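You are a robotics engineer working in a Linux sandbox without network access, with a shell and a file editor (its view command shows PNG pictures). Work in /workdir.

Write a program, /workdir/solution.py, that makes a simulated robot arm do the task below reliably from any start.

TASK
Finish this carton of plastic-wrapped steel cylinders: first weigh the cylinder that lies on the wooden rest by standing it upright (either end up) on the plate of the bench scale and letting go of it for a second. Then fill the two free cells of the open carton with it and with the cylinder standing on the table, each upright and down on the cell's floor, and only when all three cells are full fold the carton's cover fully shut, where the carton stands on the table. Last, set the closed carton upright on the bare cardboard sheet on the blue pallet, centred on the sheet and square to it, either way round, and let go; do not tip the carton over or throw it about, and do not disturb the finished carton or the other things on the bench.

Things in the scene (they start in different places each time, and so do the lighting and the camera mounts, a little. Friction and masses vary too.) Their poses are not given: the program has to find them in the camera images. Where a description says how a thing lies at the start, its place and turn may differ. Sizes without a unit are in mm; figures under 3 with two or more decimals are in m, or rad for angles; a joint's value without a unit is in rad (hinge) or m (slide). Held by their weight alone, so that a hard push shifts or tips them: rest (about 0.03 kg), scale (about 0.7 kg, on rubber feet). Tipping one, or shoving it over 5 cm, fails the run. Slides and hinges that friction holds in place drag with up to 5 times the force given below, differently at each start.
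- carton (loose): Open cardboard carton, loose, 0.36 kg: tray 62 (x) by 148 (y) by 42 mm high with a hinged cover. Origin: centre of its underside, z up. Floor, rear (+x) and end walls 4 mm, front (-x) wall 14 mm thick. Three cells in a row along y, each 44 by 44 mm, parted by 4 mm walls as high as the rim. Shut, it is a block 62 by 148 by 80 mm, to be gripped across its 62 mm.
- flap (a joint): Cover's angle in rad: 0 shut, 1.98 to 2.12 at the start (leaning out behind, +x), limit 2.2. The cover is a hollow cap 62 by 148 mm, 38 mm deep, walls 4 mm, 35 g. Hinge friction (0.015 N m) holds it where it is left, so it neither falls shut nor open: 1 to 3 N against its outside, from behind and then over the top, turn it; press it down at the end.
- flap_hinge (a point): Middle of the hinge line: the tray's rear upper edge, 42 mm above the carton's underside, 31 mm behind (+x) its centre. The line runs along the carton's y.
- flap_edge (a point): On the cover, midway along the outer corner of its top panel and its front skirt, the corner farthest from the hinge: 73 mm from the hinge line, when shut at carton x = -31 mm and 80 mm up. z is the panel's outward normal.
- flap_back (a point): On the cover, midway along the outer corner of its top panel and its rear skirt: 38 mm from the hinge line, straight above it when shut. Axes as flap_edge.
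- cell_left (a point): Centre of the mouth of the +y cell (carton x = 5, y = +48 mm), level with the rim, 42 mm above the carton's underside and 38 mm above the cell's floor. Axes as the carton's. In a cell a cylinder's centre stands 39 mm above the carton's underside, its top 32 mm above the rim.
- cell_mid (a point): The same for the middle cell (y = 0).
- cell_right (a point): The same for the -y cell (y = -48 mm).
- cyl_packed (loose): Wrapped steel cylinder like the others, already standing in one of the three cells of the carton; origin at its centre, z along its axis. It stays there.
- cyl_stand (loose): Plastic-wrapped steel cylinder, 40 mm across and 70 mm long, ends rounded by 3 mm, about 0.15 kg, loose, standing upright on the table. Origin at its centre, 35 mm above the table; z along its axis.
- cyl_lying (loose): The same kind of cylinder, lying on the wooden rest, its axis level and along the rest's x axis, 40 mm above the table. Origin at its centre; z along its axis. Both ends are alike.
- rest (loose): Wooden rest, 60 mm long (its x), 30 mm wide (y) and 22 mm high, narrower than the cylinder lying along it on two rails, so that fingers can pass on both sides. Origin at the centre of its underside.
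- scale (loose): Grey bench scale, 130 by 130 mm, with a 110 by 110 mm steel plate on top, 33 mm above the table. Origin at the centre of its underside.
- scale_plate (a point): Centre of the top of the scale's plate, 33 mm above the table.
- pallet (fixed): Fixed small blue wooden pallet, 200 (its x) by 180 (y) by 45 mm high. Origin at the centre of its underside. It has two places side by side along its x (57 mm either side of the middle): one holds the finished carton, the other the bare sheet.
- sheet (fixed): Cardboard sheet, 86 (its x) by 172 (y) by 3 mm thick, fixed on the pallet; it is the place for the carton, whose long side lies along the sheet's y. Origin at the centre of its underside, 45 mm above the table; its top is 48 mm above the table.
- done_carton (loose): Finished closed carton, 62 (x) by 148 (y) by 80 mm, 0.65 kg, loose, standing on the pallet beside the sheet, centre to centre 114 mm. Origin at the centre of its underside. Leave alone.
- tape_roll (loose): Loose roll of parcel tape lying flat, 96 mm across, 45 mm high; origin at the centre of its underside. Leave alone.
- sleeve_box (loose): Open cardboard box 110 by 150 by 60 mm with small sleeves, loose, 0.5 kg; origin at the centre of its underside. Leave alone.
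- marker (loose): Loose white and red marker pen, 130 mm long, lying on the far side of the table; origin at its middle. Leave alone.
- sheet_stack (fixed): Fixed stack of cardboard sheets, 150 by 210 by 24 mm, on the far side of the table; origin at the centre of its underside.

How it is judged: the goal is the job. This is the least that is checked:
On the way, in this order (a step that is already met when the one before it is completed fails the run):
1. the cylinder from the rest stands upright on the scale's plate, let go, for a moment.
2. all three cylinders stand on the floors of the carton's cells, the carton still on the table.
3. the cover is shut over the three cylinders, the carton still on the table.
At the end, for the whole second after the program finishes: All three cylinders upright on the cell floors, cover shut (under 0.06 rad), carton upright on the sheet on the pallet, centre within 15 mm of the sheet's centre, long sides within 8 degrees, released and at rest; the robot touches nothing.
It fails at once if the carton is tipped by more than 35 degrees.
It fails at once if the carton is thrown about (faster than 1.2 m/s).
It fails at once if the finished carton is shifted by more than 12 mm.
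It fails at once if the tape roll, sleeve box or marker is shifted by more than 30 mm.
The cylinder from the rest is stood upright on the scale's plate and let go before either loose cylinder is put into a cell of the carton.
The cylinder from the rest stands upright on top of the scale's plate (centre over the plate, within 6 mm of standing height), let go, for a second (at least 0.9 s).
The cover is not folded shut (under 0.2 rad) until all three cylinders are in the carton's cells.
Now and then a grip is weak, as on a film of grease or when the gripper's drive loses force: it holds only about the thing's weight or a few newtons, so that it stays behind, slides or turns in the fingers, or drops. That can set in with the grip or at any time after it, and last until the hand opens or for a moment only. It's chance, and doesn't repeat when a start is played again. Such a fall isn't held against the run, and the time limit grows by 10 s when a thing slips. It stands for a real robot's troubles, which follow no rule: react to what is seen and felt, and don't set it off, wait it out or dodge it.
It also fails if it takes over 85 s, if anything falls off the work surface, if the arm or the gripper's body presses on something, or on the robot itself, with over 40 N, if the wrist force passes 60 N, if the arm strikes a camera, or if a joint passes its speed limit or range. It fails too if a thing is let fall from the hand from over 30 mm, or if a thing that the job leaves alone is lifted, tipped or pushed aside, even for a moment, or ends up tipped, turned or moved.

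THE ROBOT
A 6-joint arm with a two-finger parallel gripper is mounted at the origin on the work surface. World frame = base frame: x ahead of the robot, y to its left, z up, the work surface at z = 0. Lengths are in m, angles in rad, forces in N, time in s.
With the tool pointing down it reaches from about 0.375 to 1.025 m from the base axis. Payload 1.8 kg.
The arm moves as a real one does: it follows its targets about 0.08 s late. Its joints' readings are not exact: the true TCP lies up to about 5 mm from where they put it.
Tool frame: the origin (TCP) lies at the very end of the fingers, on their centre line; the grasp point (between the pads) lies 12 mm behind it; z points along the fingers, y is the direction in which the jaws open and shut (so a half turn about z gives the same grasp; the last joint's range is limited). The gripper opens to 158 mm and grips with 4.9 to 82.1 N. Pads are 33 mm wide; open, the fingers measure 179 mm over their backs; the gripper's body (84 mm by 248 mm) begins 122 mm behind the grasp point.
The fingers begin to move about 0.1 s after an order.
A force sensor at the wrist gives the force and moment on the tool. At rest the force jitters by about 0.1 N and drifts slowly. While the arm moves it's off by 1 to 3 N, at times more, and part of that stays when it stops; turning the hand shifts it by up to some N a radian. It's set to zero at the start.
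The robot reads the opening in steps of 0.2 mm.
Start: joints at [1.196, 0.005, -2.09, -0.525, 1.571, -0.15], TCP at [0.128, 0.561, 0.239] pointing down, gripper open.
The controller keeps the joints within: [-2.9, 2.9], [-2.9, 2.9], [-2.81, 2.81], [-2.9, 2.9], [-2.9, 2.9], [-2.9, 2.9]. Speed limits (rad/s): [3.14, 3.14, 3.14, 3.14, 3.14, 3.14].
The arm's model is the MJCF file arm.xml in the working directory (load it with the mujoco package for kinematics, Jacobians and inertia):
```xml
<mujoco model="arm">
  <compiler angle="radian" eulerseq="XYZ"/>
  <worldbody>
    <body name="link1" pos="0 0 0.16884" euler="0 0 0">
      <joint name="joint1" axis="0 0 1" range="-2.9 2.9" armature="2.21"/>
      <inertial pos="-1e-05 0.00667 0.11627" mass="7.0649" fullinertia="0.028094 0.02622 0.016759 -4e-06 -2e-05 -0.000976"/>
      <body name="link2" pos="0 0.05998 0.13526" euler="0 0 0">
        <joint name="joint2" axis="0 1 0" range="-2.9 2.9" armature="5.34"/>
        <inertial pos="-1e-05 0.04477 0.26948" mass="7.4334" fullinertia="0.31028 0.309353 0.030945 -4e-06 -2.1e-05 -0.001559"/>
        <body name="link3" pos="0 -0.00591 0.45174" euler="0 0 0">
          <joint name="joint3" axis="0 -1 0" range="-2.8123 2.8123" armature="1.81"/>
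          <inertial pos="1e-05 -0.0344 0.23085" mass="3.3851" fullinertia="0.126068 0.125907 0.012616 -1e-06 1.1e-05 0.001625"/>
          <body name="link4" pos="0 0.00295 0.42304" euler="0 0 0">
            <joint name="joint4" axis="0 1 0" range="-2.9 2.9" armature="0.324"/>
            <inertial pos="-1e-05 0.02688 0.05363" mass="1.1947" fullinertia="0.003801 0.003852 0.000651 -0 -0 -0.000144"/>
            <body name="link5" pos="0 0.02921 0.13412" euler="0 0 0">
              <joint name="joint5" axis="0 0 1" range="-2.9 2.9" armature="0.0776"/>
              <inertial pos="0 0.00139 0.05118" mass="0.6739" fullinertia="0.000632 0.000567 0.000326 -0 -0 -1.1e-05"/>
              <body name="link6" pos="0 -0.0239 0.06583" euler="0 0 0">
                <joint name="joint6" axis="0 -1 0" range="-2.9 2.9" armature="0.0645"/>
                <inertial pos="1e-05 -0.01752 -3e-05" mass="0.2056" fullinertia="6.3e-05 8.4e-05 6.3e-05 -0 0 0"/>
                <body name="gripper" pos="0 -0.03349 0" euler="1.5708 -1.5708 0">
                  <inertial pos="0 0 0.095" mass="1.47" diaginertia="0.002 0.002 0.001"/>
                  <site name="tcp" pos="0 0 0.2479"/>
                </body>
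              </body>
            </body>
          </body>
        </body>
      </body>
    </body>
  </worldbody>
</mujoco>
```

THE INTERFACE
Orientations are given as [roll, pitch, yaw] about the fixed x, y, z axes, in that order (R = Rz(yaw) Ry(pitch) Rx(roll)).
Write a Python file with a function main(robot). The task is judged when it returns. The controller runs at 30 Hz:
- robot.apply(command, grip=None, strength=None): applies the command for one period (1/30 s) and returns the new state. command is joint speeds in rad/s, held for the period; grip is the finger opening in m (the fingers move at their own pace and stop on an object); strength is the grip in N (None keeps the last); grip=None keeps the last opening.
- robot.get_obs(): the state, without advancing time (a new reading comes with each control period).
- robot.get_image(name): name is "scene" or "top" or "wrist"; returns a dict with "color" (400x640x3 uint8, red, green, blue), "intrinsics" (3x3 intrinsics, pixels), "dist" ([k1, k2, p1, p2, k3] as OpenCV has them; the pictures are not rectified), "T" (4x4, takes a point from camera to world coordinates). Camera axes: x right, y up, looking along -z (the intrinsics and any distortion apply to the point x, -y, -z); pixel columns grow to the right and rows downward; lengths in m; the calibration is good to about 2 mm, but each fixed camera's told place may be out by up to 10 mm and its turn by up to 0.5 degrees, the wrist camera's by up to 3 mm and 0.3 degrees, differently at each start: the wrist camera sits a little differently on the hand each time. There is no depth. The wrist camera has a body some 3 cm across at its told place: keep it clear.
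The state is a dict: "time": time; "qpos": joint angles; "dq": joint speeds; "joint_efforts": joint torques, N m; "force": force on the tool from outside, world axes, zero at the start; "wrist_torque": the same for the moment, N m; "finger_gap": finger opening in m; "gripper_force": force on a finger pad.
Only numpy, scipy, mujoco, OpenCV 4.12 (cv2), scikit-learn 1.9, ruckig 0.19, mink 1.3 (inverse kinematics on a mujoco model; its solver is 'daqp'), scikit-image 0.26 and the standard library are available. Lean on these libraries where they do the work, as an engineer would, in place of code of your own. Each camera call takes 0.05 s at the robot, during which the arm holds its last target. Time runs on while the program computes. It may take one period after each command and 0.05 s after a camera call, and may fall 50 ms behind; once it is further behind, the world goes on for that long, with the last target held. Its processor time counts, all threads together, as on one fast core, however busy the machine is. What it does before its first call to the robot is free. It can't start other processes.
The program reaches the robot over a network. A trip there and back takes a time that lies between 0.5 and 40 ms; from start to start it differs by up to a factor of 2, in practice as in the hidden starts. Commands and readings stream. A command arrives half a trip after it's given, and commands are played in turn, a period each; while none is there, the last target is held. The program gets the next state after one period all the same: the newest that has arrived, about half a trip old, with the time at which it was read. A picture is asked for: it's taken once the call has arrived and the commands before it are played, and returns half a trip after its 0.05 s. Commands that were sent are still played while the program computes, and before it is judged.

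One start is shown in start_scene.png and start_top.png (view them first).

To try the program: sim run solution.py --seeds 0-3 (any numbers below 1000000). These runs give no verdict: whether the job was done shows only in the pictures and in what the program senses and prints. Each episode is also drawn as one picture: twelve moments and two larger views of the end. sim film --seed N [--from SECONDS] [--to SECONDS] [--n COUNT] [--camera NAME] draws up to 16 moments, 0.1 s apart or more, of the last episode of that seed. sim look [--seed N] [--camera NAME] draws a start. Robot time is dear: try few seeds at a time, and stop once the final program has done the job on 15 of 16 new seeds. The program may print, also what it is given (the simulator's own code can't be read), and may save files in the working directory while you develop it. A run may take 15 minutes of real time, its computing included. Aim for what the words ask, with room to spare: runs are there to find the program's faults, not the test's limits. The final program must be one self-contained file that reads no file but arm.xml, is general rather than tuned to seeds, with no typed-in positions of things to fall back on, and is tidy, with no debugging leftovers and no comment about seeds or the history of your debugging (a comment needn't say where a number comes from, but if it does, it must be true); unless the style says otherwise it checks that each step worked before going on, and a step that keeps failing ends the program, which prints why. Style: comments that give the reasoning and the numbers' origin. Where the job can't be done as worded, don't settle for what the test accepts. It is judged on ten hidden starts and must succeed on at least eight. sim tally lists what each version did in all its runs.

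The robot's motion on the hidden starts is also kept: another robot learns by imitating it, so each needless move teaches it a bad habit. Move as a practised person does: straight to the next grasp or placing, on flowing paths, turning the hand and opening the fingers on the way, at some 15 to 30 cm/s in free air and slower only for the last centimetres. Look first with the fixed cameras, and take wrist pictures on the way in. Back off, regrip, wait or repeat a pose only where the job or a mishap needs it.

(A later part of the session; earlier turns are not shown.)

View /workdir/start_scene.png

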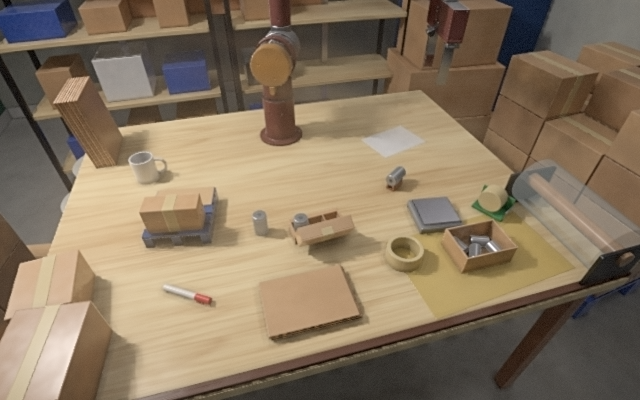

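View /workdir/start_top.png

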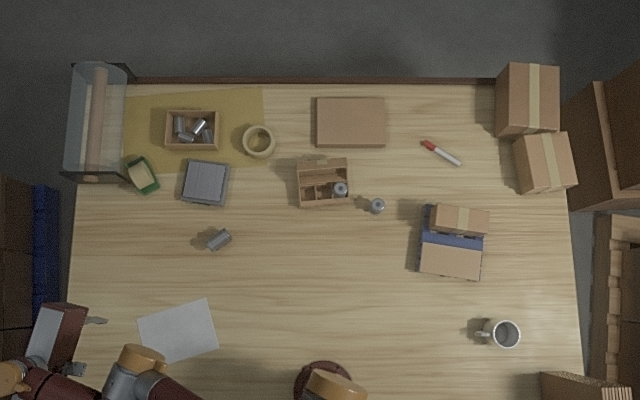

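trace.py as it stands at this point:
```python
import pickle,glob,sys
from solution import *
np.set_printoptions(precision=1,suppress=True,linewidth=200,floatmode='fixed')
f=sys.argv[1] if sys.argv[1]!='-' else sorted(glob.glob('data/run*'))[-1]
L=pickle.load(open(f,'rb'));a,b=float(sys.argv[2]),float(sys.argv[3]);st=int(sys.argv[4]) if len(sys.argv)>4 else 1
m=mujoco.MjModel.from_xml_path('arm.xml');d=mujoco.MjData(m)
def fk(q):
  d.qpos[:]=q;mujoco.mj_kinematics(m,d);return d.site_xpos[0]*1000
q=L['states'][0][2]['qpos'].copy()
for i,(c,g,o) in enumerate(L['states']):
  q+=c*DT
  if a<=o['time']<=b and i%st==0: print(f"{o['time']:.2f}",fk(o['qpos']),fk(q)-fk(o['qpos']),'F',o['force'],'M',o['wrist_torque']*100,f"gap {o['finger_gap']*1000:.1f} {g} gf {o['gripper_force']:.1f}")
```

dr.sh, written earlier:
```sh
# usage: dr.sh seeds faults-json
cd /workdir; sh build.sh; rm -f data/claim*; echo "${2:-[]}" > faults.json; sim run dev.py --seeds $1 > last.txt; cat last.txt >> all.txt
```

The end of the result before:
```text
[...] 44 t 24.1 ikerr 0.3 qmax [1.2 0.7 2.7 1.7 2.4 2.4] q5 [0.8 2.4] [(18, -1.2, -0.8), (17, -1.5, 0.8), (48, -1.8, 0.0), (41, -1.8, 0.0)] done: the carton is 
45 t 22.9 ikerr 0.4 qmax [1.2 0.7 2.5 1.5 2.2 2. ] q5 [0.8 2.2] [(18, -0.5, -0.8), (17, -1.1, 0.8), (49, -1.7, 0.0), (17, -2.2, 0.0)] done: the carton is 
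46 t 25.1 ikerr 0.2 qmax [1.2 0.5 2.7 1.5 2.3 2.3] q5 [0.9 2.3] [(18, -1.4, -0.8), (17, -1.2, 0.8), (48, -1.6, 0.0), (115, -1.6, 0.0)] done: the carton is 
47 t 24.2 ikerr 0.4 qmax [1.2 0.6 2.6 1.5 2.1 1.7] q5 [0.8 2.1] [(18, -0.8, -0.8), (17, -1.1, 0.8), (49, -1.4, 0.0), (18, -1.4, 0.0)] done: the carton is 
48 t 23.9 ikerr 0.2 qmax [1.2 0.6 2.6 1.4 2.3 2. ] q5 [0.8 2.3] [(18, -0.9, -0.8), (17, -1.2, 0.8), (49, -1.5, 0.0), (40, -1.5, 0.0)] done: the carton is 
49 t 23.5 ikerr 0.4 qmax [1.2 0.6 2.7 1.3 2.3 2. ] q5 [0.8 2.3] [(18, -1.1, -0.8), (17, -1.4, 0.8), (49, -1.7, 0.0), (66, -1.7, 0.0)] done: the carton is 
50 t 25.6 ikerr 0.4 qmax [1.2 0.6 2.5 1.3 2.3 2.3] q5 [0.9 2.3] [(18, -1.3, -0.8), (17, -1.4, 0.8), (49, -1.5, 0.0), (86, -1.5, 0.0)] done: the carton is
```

```bash
cd /workdir && python - <<'E'
import pickle,glob,numpy as np
print(sorted([(round(float(np.abs(np.array([s[2]['qpos'] for s in pickle.load(open(f,'rb'))['states']])[:,2]).max()),2),f[-10:-4]) for f in glob.glob('data/run*')])[-10:])
E
sim run solution.py --seeds 103-107
```

```text
[(2.64, '938.90'), (2.66, '215.31'), (2.68, '495.49'), (2.68, '974.17'), (2.7, '948.84'), (2.73, '940.79'), (2.74, '014.93'), (2.74, '170.32'), (2.74, '538.71'), (2.76, '219.72')]
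seed 103: ran (31.96 s, 0.08 s of it while the program computed)
  peaks (forces smoothed over 0.04 s; joint_speed as a share of its limit): {'wrist_N': 12.87, 'joint_speed': 0.48}
  printed:
    12.2 s: the cylinder met the rim
    done: the carton is 0.3 mm and 0.5 degrees off the sheet's middle
seed 104: ran (29.22 s, 0.21 s of it while the program computed)
  peaks (forces smoothed over 0.04 s; joint_speed as a share of its limit): {'wrist_N': 18.15, 'joint_speed': 0.4}
  printed:
    done: the carton is 1.3 mm and 0.0 degrees off the sheet's middle
seed 105: ran (31.45 s)
  peaks (forces smoothed over 0.04 s; joint_speed as a share of its limit): {'wrist_N': 17.79, 'joint_speed': 0.41}
  printed:
    done: the carton is 2.4 mm and 0.1 degrees off the sheet's middle
seed 106: ran (31.89 s, 0.14 s of it while the program computed)
  peaks (forces smoothed over 0.04 s; joint_speed as a share of its limit): {'wrist_N': 18.93, 'joint_speed': 0.35}
  printed:
    done: the carton is 3.4 mm and 0.1 degrees off the sheet's middle
seed 107: ran (31.7 s, 0.08 s of it while the program computed)
  peaks (forces smoothed over 0.04 s; joint_speed as a share of its limit): {'wrist_N': 13.66, 'joint_speed': 0.39}
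  printed:
    done: the carton is 3.3 mm and 0.1 degrees off the sheet's middle
seed 103 drawn, picture: /workdir/pics/film_89_103.png
seed 104 drawn, picture: /workdir/pics/film_89_104.png
seed 105 drawn, picture: /workdir/pics/film_89_105.png
seed 106 drawn, picture: /workdir/pics/film_89_106.png
seed 107 drawn, picture: /workdir/pics/film_89_107.png
5 run
```

```bash
cd /workdir && sim film --seed 103 --from 9.5 --to 14 --n 12 --camera wrist; sed -i 's/^QUIET=True/QUIET=False/' dev_tail.py; sh dr.sh 103; head -40 last.txt
```

```text
picture: /workdir/pics/part_3_103.png
seed 103: ran (30.15 s)
  peaks (forces smoothed over 0.04 s; joint_speed as a share of its limit): {'wrist_N': 14.01, 'joint_speed': 0.48}
  printed:
    FAULT None
      fit2 RigidM [-0.0003  0.0017  0.0009  0.0004] sup 1.00 n 92 d [-0.2945 -0.3619  0.8883]
      fit3 Cylind [ 0.2872  0.3333  0.04   -0.664   1.5708] sup 0.75 n 84 d [ 1.6371 -2.2321 -0.046 ]
      fit4 Cylind [ 0.0003  0.     -0.0088  0.      0.7648] sup 0.80 n 82 d [-0.1871  0.0086  3.1024]
      lower t=7.06 -1.8
      fit5 Cylind [0.545  0.3054 0.0659 0.     0.    ] sup 0.92 n 84 d [-0.0685  0.2545 -0.1363]
      fit6 Cylind [ 0.0021  0.      0.0114  0.     -0.0039] sup 0.85 n 84 d [-0.2835  0.0425 -0.3924]
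      fit6 Carton [ 0.6011 -0.0471 -0.0022 -0.0753  2.1094  0.    ] sup 0.87 n 226 d [-0.7432 -1.2651 -2.1742]
      lower t=12.78 0.4
      fit7 Cylind [ 0.0021  0.0001  0.0108  0.     -0.0123] sup 0.89 n 84 d [-0.0568  0.1052 -0.6938]
      fit8 Cylind [ 0.4519 -0.075   0.0328  0.      0.    ] sup 1.00 n 84 d [0.1642 0.0487 0.0185]
      fit8 PALLET [ 0.4119 -0.2464 -0.0022  2.9745] sup 0.80 n 86 d [ 0.4012 -1.0251  0.    ]
      fit9 Cylind [-0.0003  0.      0.0098  0.     -0.0157] sup 0.88 n 84 d [-0.4279  0.0273 -0.7925]
      fit9 Carton [ 0.601  -0.0463 -0.0029 -0.0805  2.1115  0.    ] sup 0.88 n 187 d [ 0.9608  0.6535 -0.695 ]
      lower t=18.52 0.9
      fit10 Cylind [-0.0006  0.      0.0089  0.     -0.0272] sup 0.93 n 84 d [ 0.513   0.0114 -0.8551]
      lower t=22.22 -0.4
      fit11 Carton [ 0.5998 -0.0467 -0.0027 -0.0758 -0.0012  0.    ] sup 0.92 n 99 d [-0.0292  0.5318  0.1766]
         shut 0.95
      fit12 Carton [ 0.3552 -0.2348  0.0764 -0.1627  0.      0.0079] sup 0.83 n 72 d [ 0.0168 -0.0401  0.5611]
         shut 0.79
      fit12 PALLET [ 0.4103 -0.2448 -0.0029  2.9755] sup 0.61 n 106 d [ 0.4591 -0.4065  0.    ]
      lower t=27.64 1.3
      fit13 PALLET [ 0.4108 -0.2447 -0.0029  2.9711] sup 0.78 n 115 d [-0.6472  0.2936  0.    ]
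      fit13 Carton [ 0.3545 -0.2369  0.0465 -0.1656 -0.0033  0.    ] sup 0.91 n 99 d [0.2371 0.0879 0.126 ]
         shut 0.94
    done: the carton is 1.8 mm and 0.3 degrees off the sheet's middle
    LOG data/run_1799220941.97.pkl
seed 103 drawn, picture: /workdir/pics/film_90_103.png
1 run
```

View /workdir/pics/part_3_103.png

```bash
cd /workdir && python trace.py data/run_1799220941.97.pkl 10.3 12.9 2
```

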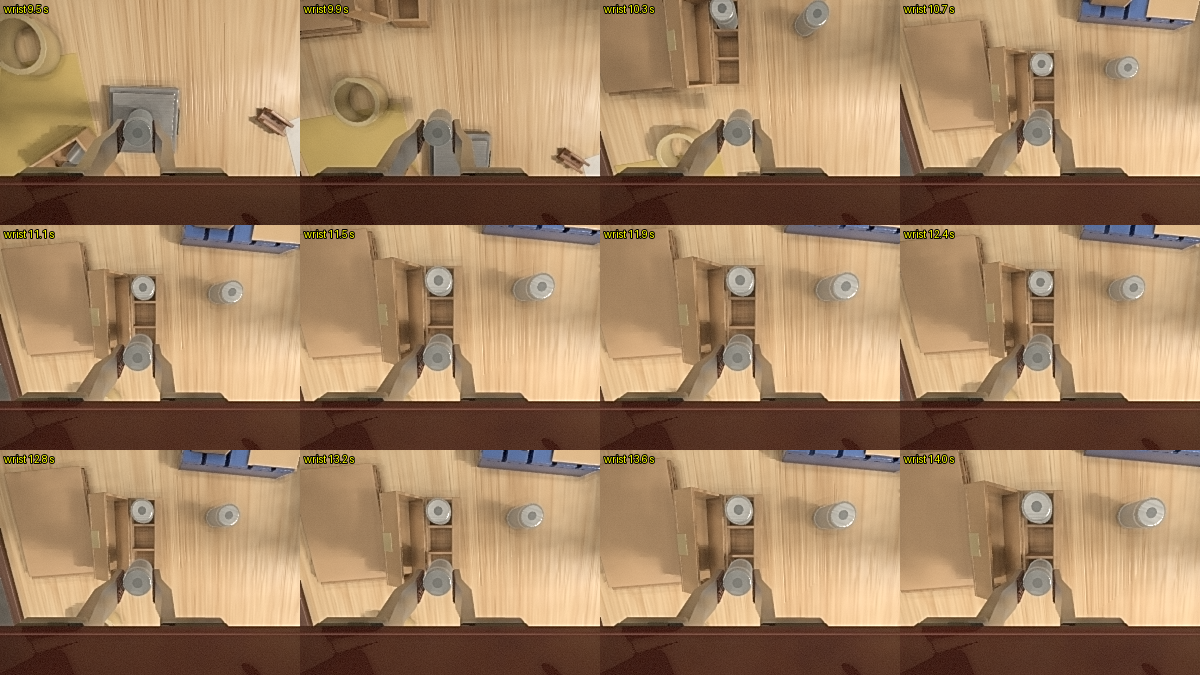

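```text
10.32 [594.8  67.3 131.8] [  5.0 -21.7  -3.0] F [-0.8  0.5 -1.7] M [-1.6  4.9 -2.2] gap 39.3 0.0 gf 25.0
10.38 [599.6  48.7 134.5] [  4.3 -19.7  -4.1] F [-0.4 -0.3 -3.8] M [-7.4  8.2 -2.7] gap 39.3 0.0 gf 25.0
10.45 [604.5  31.4 137.1] [  2.6 -16.1  -5.7] F [-1.8 -2.2 -2.8] M [-12.6  -0.4  -2.1] gap 39.3 0.0 gf 25.0
10.52 [608.0  16.5 138.6] [  1.1 -10.9  -6.9] F [-1.3 -1.2 -2.1] M [-21.0   1.4  -3.4] gap 39.3 0.0 gf 25.0
10.58 [610.4   5.6 139.2] [-0.1 -5.4 -7.3] F [-1.0 -1.1 -1.7] M [-27.2   3.7  -1.5] gap 39.3 0.0 gf 25.0
10.65 [612.0  -0.7 138.7] [-1.3 -1.4 -7.0] F [-1.3 -1.2 -0.7] M [-19.5   0.6  -2.1] gap 39.3 0.0 gf 25.0
10.78 [612.6  -3.0 137.0] [-1.8  0.5 -5.1] F [-1.4  0.1 -1.9] M [-6.6  5.8 -1.9] gap 39.3 0.0 gf 25.0
10.84 [612.6  -2.3 136.5] [-2.6  0.6 -5.8] F [-1.5  0.7 -1.9] M [ 5.1  2.8 -2.1] gap 39.3 0.0 gf 25.0
10.91 [612.5  -2.8 136.0] [-3.5  4.0 -8.2] F [-1.7 -0.5 -1.6] M [-7.0  8.9 -1.9] gap 39.3 0.0 gf 25.0
10.97 [613.7  -2.6 134.9] [ -5.4   4.9 -12.4] F [-0.9 -1.0 -0.2] M [-17.0   2.7  -2.1] gap 39.3 0.0 gf 25.0
11.04 [614.5  -0.5 131.2] [ -7.4   4.2 -16.6] F [-0.7 -0.8  1.5] M [ 0.0 -3.4 -3.1] gap 39.3 0.0 gf 25.0
11.11 [612.7   0.9 122.9] [ -6.8   3.7 -17.0] F [ 0.0 -0.2  0.2] M [-5.6  0.9 -2.0] gap 39.3 0.0 gf 25.0
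11.18 [609.6   2.3 112.2] [ -4.2   2.7 -13.8] F [-0.9  0.9 -1.3] M [ 0.0 11.8 -0.4] gap 39.3 0.0 gf 25.0
11.24 [607.7   3.1 103.1] [ -2.3   1.9 -10.3] F [-1.7  0.7 -2.5] M [ 3.2 12.9 -1.0] gap 39.3 0.0 gf 25.0
11.31 [607.8   3.0  96.9] [-1.9  1.9 -7.9] F [-0.3  0.4 -3.0] M [-2.7  7.7 -2.5] gap 39.3 0.0 gf 25.0
11.38 [608.7   3.1  93.2] [-2.4  1.6 -6.8] F [-1.8  1.1 -2.1] M [-0.8  5.9 -2.0] gap 39.3 0.0 gf 25.0
11.44 [609.7   3.4  90.9] [-3.1  1.2 -6.7] F [-1.3  0.4 -2.0] M [ 0.0  4.8 -2.1] gap 39.3 0.0 gf 25.0
11.51 [610.4   3.4  89.2] [-3.8  0.9 -7.2] F [-0.7 -0.1 -2.0] M [-0.5  5.2 -1.3] gap 39.3 0.0 gf 25.0
11.57 [610.6   3.5  87.3] [-4.2  0.6 -7.8] F [-1.8  0.8 -1.5] M [ 0.1  5.5 -3.5] gap 39.3 0.0 gf 25.0
11.64 [610.3   3.5  85.0] [-4.1  0.4 -8.3] F [-1.3  0.7 -1.7] M [-2.8  5.0 -0.9] gap 39.3 0.0 gf 25.0
11.71 [610.1   3.5  82.1] [-4.0  0.1 -9.0] F [-1.9  0.1 -2.4] M [ 0.3  6.7 -1.5] gap 39.3 0.0 gf 25.0
11.78 [609.9   3.6  78.7] [ -3.9  -0.2 -10.1] F [-1.5 -0.4 -1.5] M [-1.6  7.3 -1.5] gap 39.3 0.0 gf 25.0
11.84 [609.9   3.5  74.4] [ -3.9  -0.4 -10.8] F [-1.8 -0.2 -1.6] M [-1.9  4.8 -2.4] gap 39.3 0.0 gf 25.0
11.91 [609.6   3.6  69.1] [ -3.6  -0.7 -10.3] F [-1.6 -0.0 -2.5] M [-0.7  5.2 -1.4] gap 39.3 0.0 gf 25.0
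11.97 [609.0   3.6  63.7] [-2.9 -1.1 -8.6] F [-1.9  0.3 -1.5] M [-4.0  6.5 -1.7] gap 39.3 0.0 gf 25.0
12.04 [608.6   3.6  59.1] [-2.3 -1.3 -6.6] F [-1.3 -0.9 -3.0] M [-3.6  7.0 -1.0] gap 39.3 0.0 gf 25.0
12.11 [608.7   3.6  56.3] [-2.2 -1.6 -5.4] F [-1.6  0.1 -2.6] M [-6.9  8.2 -0.8] gap 39.3 0.0 gf 25.0
12.18 [609.5   3.6  54.9] [-2.7 -1.9 -5.2] F [-1.6 -0.1 -2.3] M [-15.1   9.0  -1.2] gap 39.3 0.0 gf 25.0
12.24 [610.2   3.5  54.1] [-3.4 -2.0 -5.5] F [-1.3  0.1 -1.7] M [-6.9  6.2 -2.8] gap 39.3 0.0 gf 25.0
12.31 [610.5   3.1  53.4] [-3.8 -1.8 -5.8] F [-1.5  0.5 -2.0] M [-1.3  4.4 -2.0] gap 39.3 0.0 gf 25.0
12.38 [610.4   2.3  52.4] [-3.9 -1.2 -5.9] F [-1.1  0.4 -1.1] M [-2.1  6.3 -2.1] gap 39.3 0.0 gf 25.0
12.44 [610.1   1.8  51.4] [-3.8 -0.6 -5.8] F [-0.4  0.4 -1.3] M [-3.1  5.7 -2.3] gap 39.3 0.0 gf 25.0
12.51 [609.9   1.7  50.3] [-3.6 -0.2 -5.7] F [-1.0  1.1 -2.0] M [-2.1  5.5 -2.3] gap 39.3 0.0 gf 25.0
12.57 [609.8   1.7  49.3] [-3.5  0.0 -5.5] F [-1.0  0.0 -1.6] M [-1.4  5.2 -3.4] gap 39.3 0.0 gf 25.0
12.64 [610.0   1.4  48.6] [-3.7  0.5 -5.7] F [-2.4 -1.2  1.6] M [-10.8  39.8  -2.3] gap 39.3 0.0 gf 25.0
12.71 [610.9   1.5  48.6] [-4.7  0.7 -6.6] F [-2.8  0.3  4.1] M [-0.3 60.6 -2.4] gap 39.3 0.0 gf 25.0
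12.78 [611.3   1.4  48.6] [-2.5 -2.8 -2.3] F [-3.3  0.7  5.7] M [ 7.7 83.2 -2.5] gap 39.3 0.0 gf 25.0
12.90 [611.6  -0.1  48.7] [-3.1 -0.8 -2.6] F [-1.0  1.0  3.7] M [39.1  1.5 -2.9] gap 39.3 0.05 gf 25.0
```

```bash
cd /workdir && md5sum solution.py; sim run solution.py --seeds 108-113 | grep -v drawn
```

```text
67d2241a18ecbd1244f574ea713f1d1c  solution.py
seed 108: ran (30.77 s, 0.07 s of it while the program computed)
  peaks (forces smoothed over 0.04 s; joint_speed as a share of its limit): {'wrist_N': 15.75, 'joint_speed': 0.39}
  printed:
    done: the carton is 1.6 mm and 0.0 degrees off the sheet's middle
seed 109: ran (31.02 s, 0.11 s of it while the program computed)
  peaks (forces smoothed over 0.04 s; joint_speed as a share of its limit): {'wrist_N': 19.41, 'joint_speed': 0.41}
  printed:
    done: the carton is 1.9 mm and 0.1 degrees off the sheet's middle
seed 110: ran (30.03 s, 0.11 s of it while the program computed)
  peaks (forces smoothed over 0.04 s; joint_speed as a share of its limit): {'wrist_N': 21.63, 'joint_speed': 0.41}
  printed:
    done: the carton is 2.3 mm and 0.5 degrees off the sheet's middle
seed 111: ran (29.67 s, 0.09 s of it while the program computed)
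  peaks (forces smoothed over 0.04 s; joint_speed as a share of its limit): {'wrist_N': 14.54, 'joint_speed': 0.42}
  printed:
    done: the carton is 2.9 mm and 0.1 degrees off the sheet's middle
seed 112: ran (28.71 s, 0.08 s of it while the program computed)
  peaks (forces smoothed over 0.04 s; joint_speed as a share of its limit): {'wrist_N': 20.88, 'joint_speed': 0.41}
  printed:
    done: the carton is 1.9 mm and 0.3 degrees off the sheet's middle
seed 113: ran (30.82 s, 0.09 s of it while the program computed)
  peaks (forces smoothed over 0.04 s; joint_speed as a share of its limit): {'wrist_N': 12.31, 'joint_speed': 0.43}
  printed:
    done: the carton is 2.0 mm and 0.0 degrees off the sheet's middle
6 run
```

```bash
cd /workdir && sim run solution.py --seeds 114-119 | grep -v drawn; python - <<'E'
import cv2,glob,numpy as np,os
ims=[]
for s in range(104,120):
    f=max(glob.glob(f'/workdir/pics/film_*_{s}.png'),key=os.path.getmtime); im=cv2.imread(f)
    a=np.hstack([im[675:,:600],im[675:,600:]]); a=cv2.resize(a,(660,248),interpolation=cv2.INTER_AREA); cv2.putText(a,str(s),(5,40),0,.8,(0,255,255),2); ims.append(a)
while len(ims)%3: ims.append(ims[0]*0)
cv2.imwrite('/workdir/m.png',np.vstack([np.hstack(ims[i:i+3]) for i in range(0,len(ims),3)]))
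E
```

View /workdir/m.png

```text
seed 114: ran (32.12 s, 0.08 s of it while the program computed)
  peaks (forces smoothed over 0.04 s; joint_speed as a share of its limit): {'wrist_N': 16.08, 'joint_speed': 0.37}
  printed:
    done: the carton is 2.3 mm and 0.0 degrees off the sheet's middle
seed 115: ran (30.2 s, 0.11 s of it while the program computed)
  peaks (forces smoothed over 0.04 s; joint_speed as a share of its limit): {'wrist_N': 17.21, 'joint_speed': 0.39}
  printed:
    done: the carton is 1.9 mm and 0.1 degrees off the sheet's middle
seed 116: ran (30.81 s, 0.1 s of it while the program computed)
  peaks (forces smoothed over 0.04 s; joint_speed as a share of its limit): {'wrist_N': 15.84, 'joint_speed': 0.43}
  printed:
    done: the carton is 2.2 mm and 0.1 degrees off the sheet's middle
seed 117: ran (32.92 s, 0.12 s of it while the program computed)
  peaks (forces smoothed over 0.04 s; joint_speed as a share of its limit): {'wrist_N': 30.69, 'joint_speed': 0.38}
  printed:
    16.9 s: the grip on the cylinder gave way as it was lifted
    done: the carton is 2.1 mm and 0.1 degrees off the sheet's middle
seed 118: ran (30.37 s, 0.07 s of it while the program computed)
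  peaks (forces smoothed over 0.04 s; joint_speed as a share of its limit): {'wrist_N': 16.29, 'joint_speed': 0.44}
  printed:
    done: the carton is 2.0 mm and 0.0 degrees off the sheet's middle
seed 119: ran (30.05 s, 0.13 s of it while the program computed)
  peaks (forces smoothed over 0.04 s; joint_speed as a share of its limit): {'wrist_N': 16.7, 'joint_speed': 0.54}
  printed:
    done: the carton is 1.9 mm and 0.1 degrees off the sheet's middle
6 run
```

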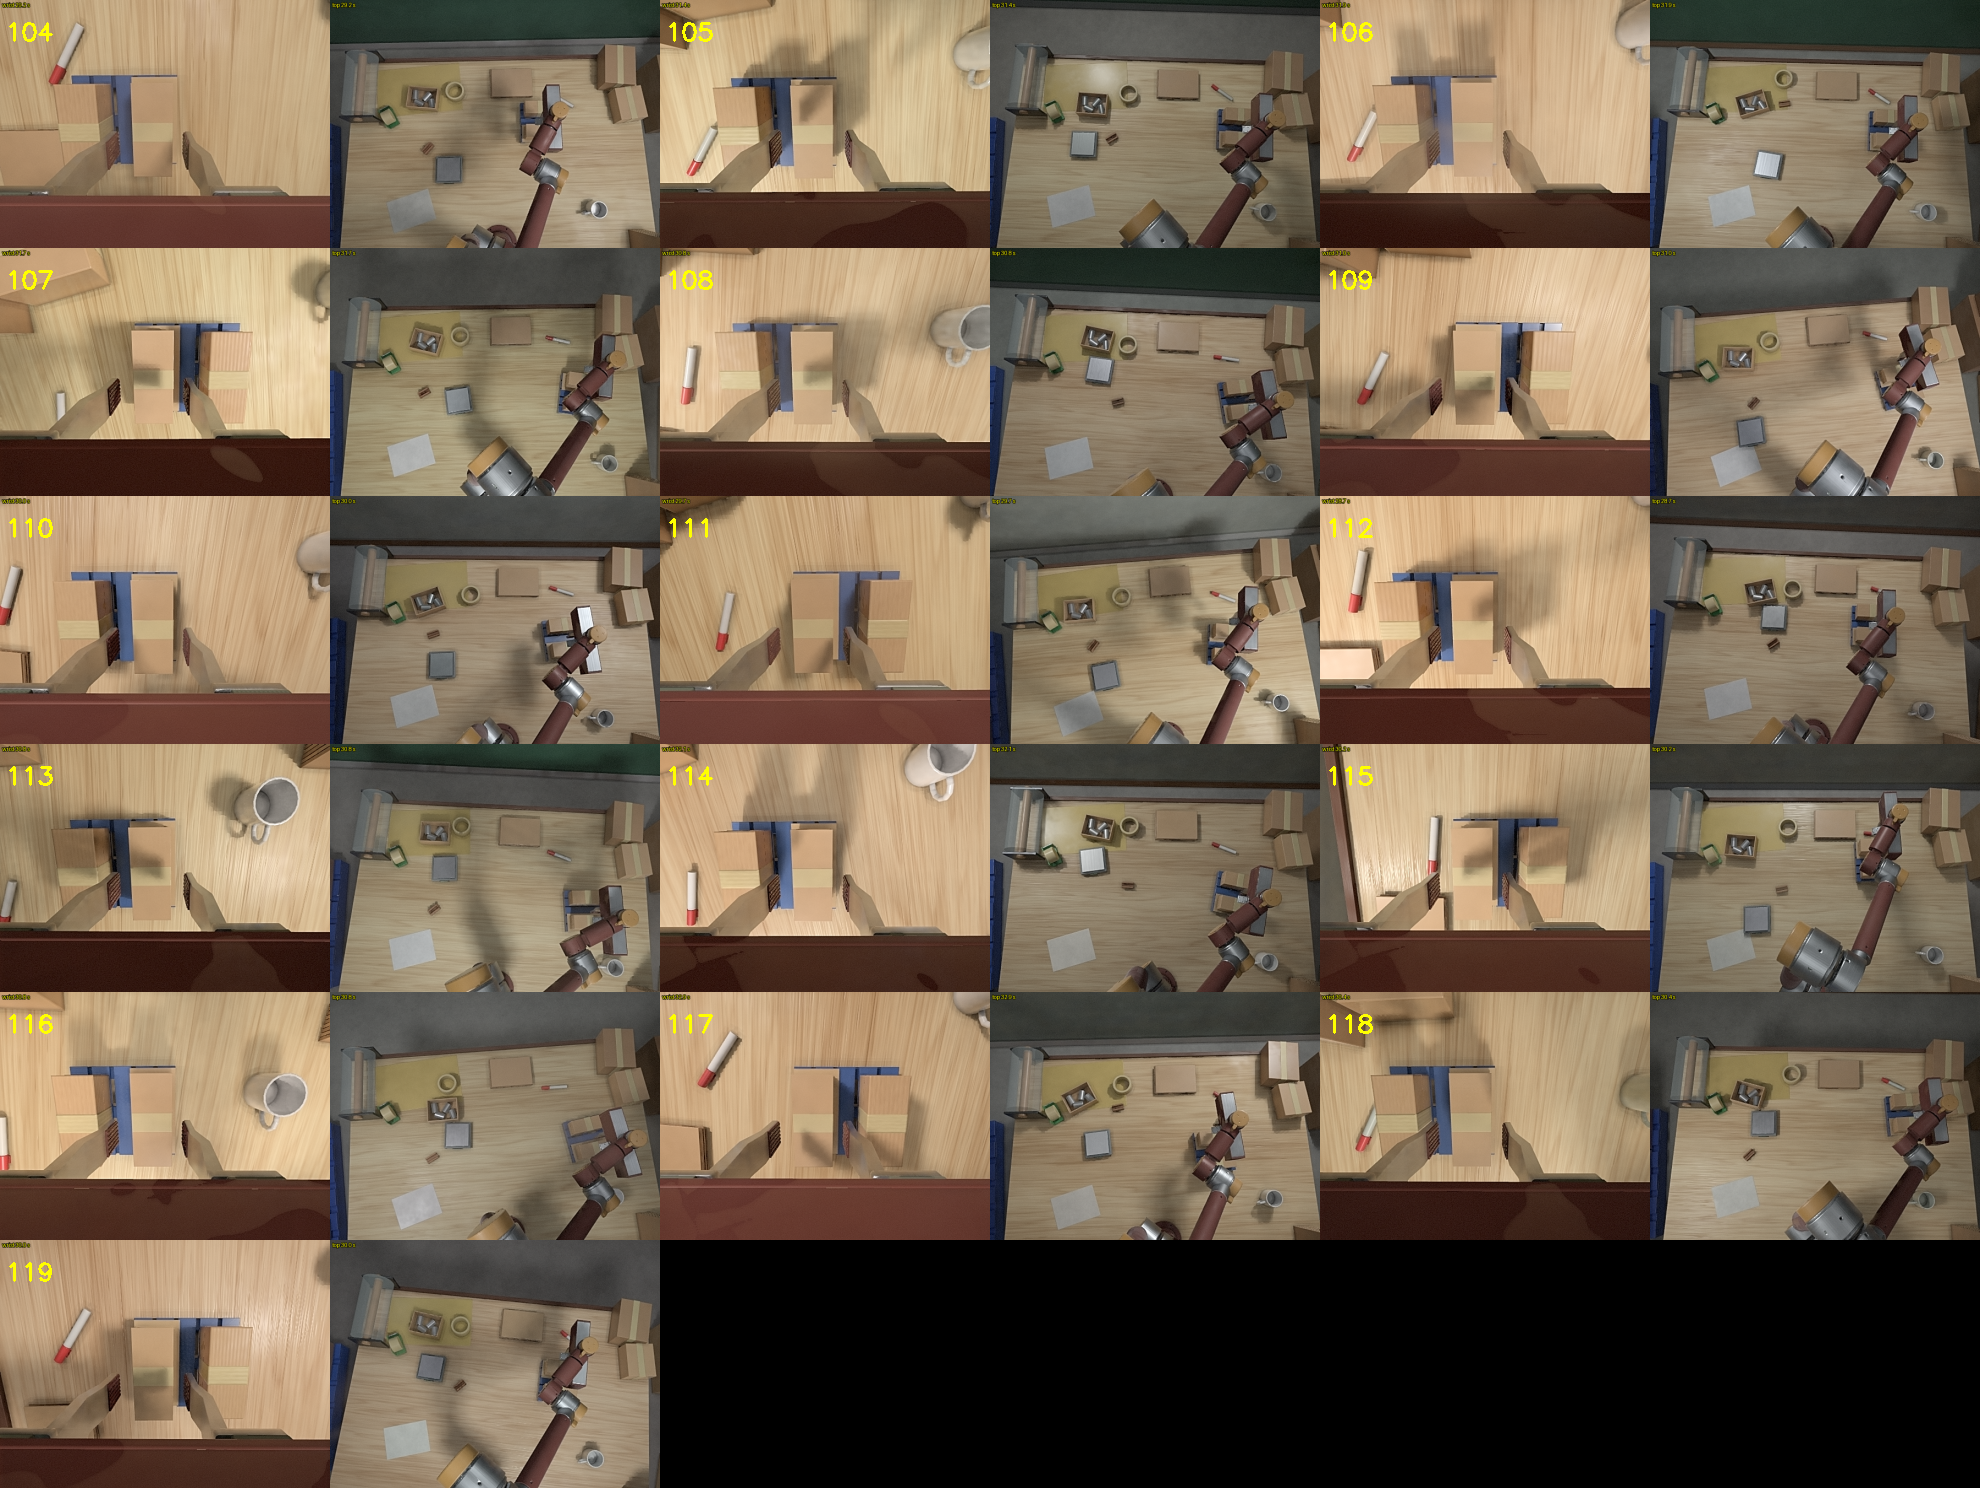

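```bash
cd /workdir && sim film --seed 117 --from 15.9 --to 18.9 --n 16 --camera wrist; sim film --seed 118 --from 6.8 --to 9.8 --n 16 --camera wrist; sim tally | tail -25; md5sum solution.py; awk 'length>120' solution.py | wc -l; python - <<'E'
import pickle,glob,numpy as np
r=[]
for f in sorted(glob.glob('/workdir/data/run*'))[-12:]:
    S=pickle.load(open(f,'rb'))['states']; t=np.array([s[2]['time'] for s in S]); g=np.array([s[2]['gripper_force'] for s in S])>0.2
    e=np.flatnonzero(np.diff(g.astype(int))); r.append(np.round(t[e[2]]-t[e[1]],2) if len(e)>2 else None)
print(r)
E
```

```text
picture: /workdir/pics/part_4_117.png
picture: /workdir/pics/part_5_118.png
versions 1-3: 52 runs
version 4, dev.py: 1 runs, on seeds 0; peak wrist force 11 N, highest fall 0 mm, largest shift of a thing to be left alone 2 mm
version 5, dev.py: 1 runs, on seeds 0; peak wrist force 29 N, highest fall 0 mm, largest shift of a thing to be left alone 0 mm
version 6, dev.py: 2 runs, on seeds 0-1; peak wrist force 18 N, highest fall 2 mm, largest shift of a thing to be left alone 2 mm
version 7, dev.py: 4 runs, on seeds 2-5; peak wrist force 23 N, highest fall 3 mm, largest shift of a thing to be left alone 1 mm
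version 8, dev.py: 4 runs, on seeds 6-9; peak wrist force 25 N, highest fall 114 mm, largest shift of a thing to be left alone 87 mm
version 9, dev.py: 4 runs, on seeds 10-13; peak wrist force 19 N, highest fall 0 mm, largest shift of a thing to be left alone 3 mm
version 10, dev.py: 4 runs, on seeds 10-13; peak wrist force 18 N, highest fall 49 mm, largest shift of a thing to be left alone 1 mm
version 11, dev.py: 4 runs, on seeds 14-17; peak wrist force 23 N, highest fall 48 mm, largest shift of a thing to be left alone 2 mm
version 12, dev.py: 4 runs, on seeds 14,18-20; peak wrist force 34 N, highest fall 87 mm, largest shift of a thing to be left alone 34 mm
version 13, solution.py: 4 runs, on seeds 100-103; peak wrist force 16 N, highest fall 2 mm, largest shift of a thing to be left alone 1 mm
version 14, solution.py as it stands: 17 runs, on seeds 103-119; peak wrist force 31 N, highest fall 3 mm, largest shift of a thing to be left alone 2 mm
version 15, dev.py: 1 runs, on seeds 103; peak wrist force 14 N, highest fall 3 mm, largest shift of a thing to be left alone 1 mm
67d2241a18ecbd1244f574ea713f1d1c  solution.py
0
[np.float64(1.86), np.float64(1.83), np.float64(1.78), None, np.float64(1.78), np.float64(1.75), np.float64(1.87), np.float64(0.92), np.float64(4.23), np.float64(1.8), np.float64(1.69), np.float64(1.83)]
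```

View /workdir/pics/part_4_117.png

View /workdir/pics/part_5_118.png

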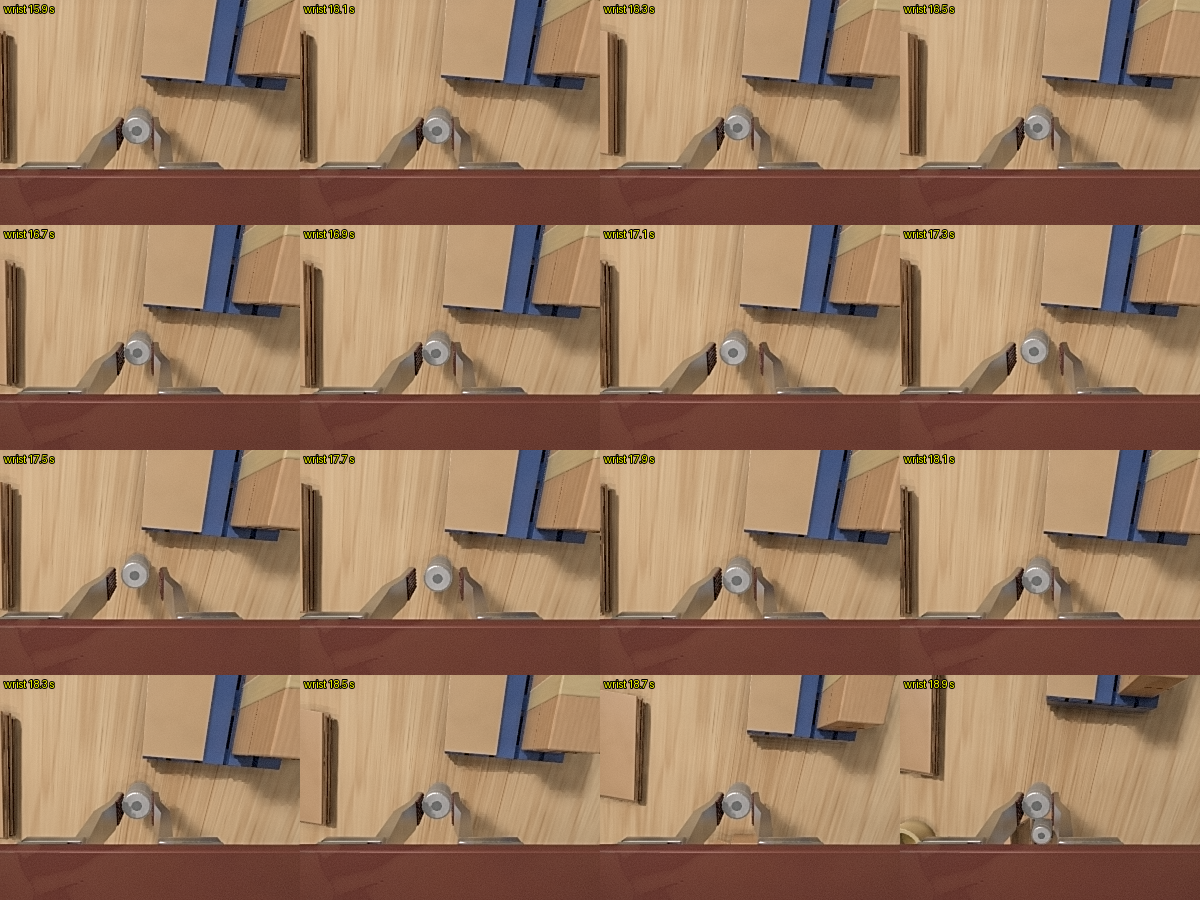

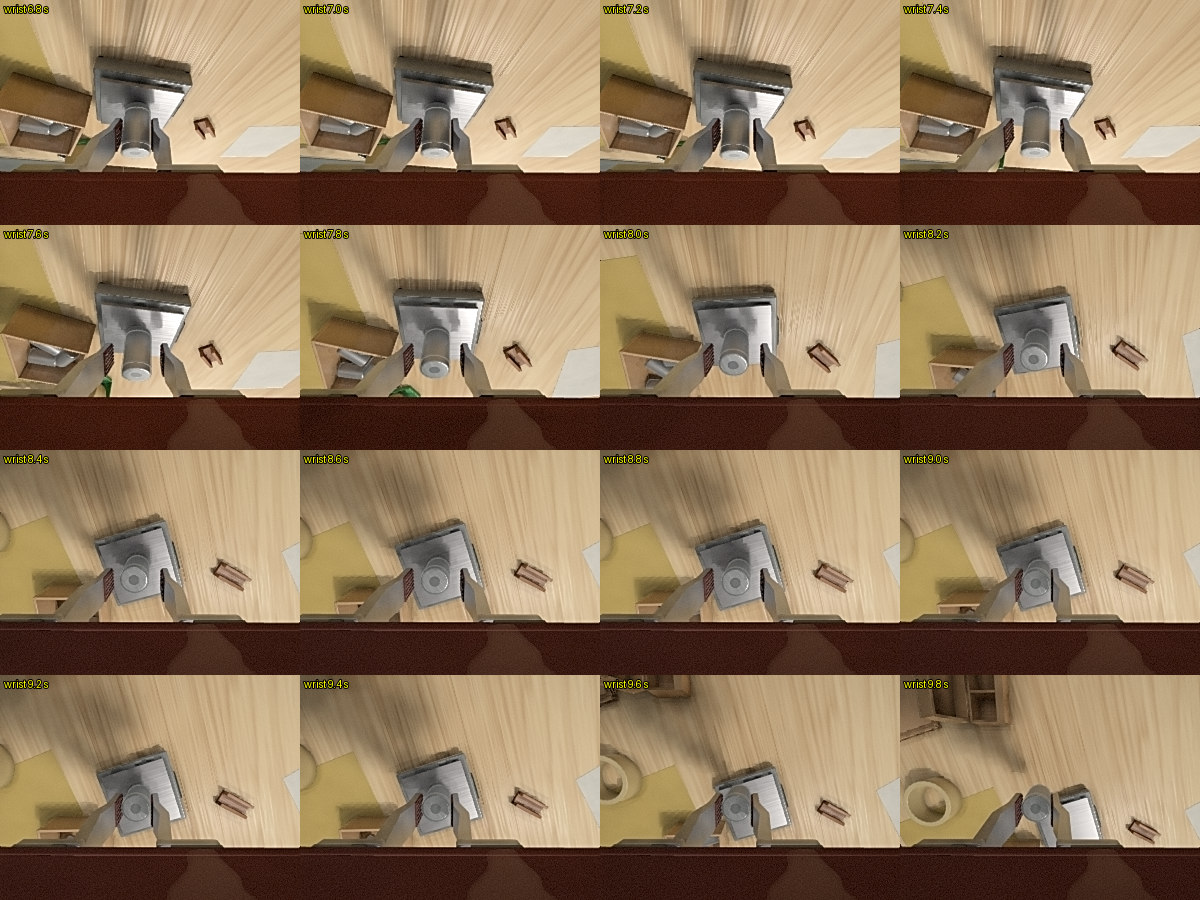

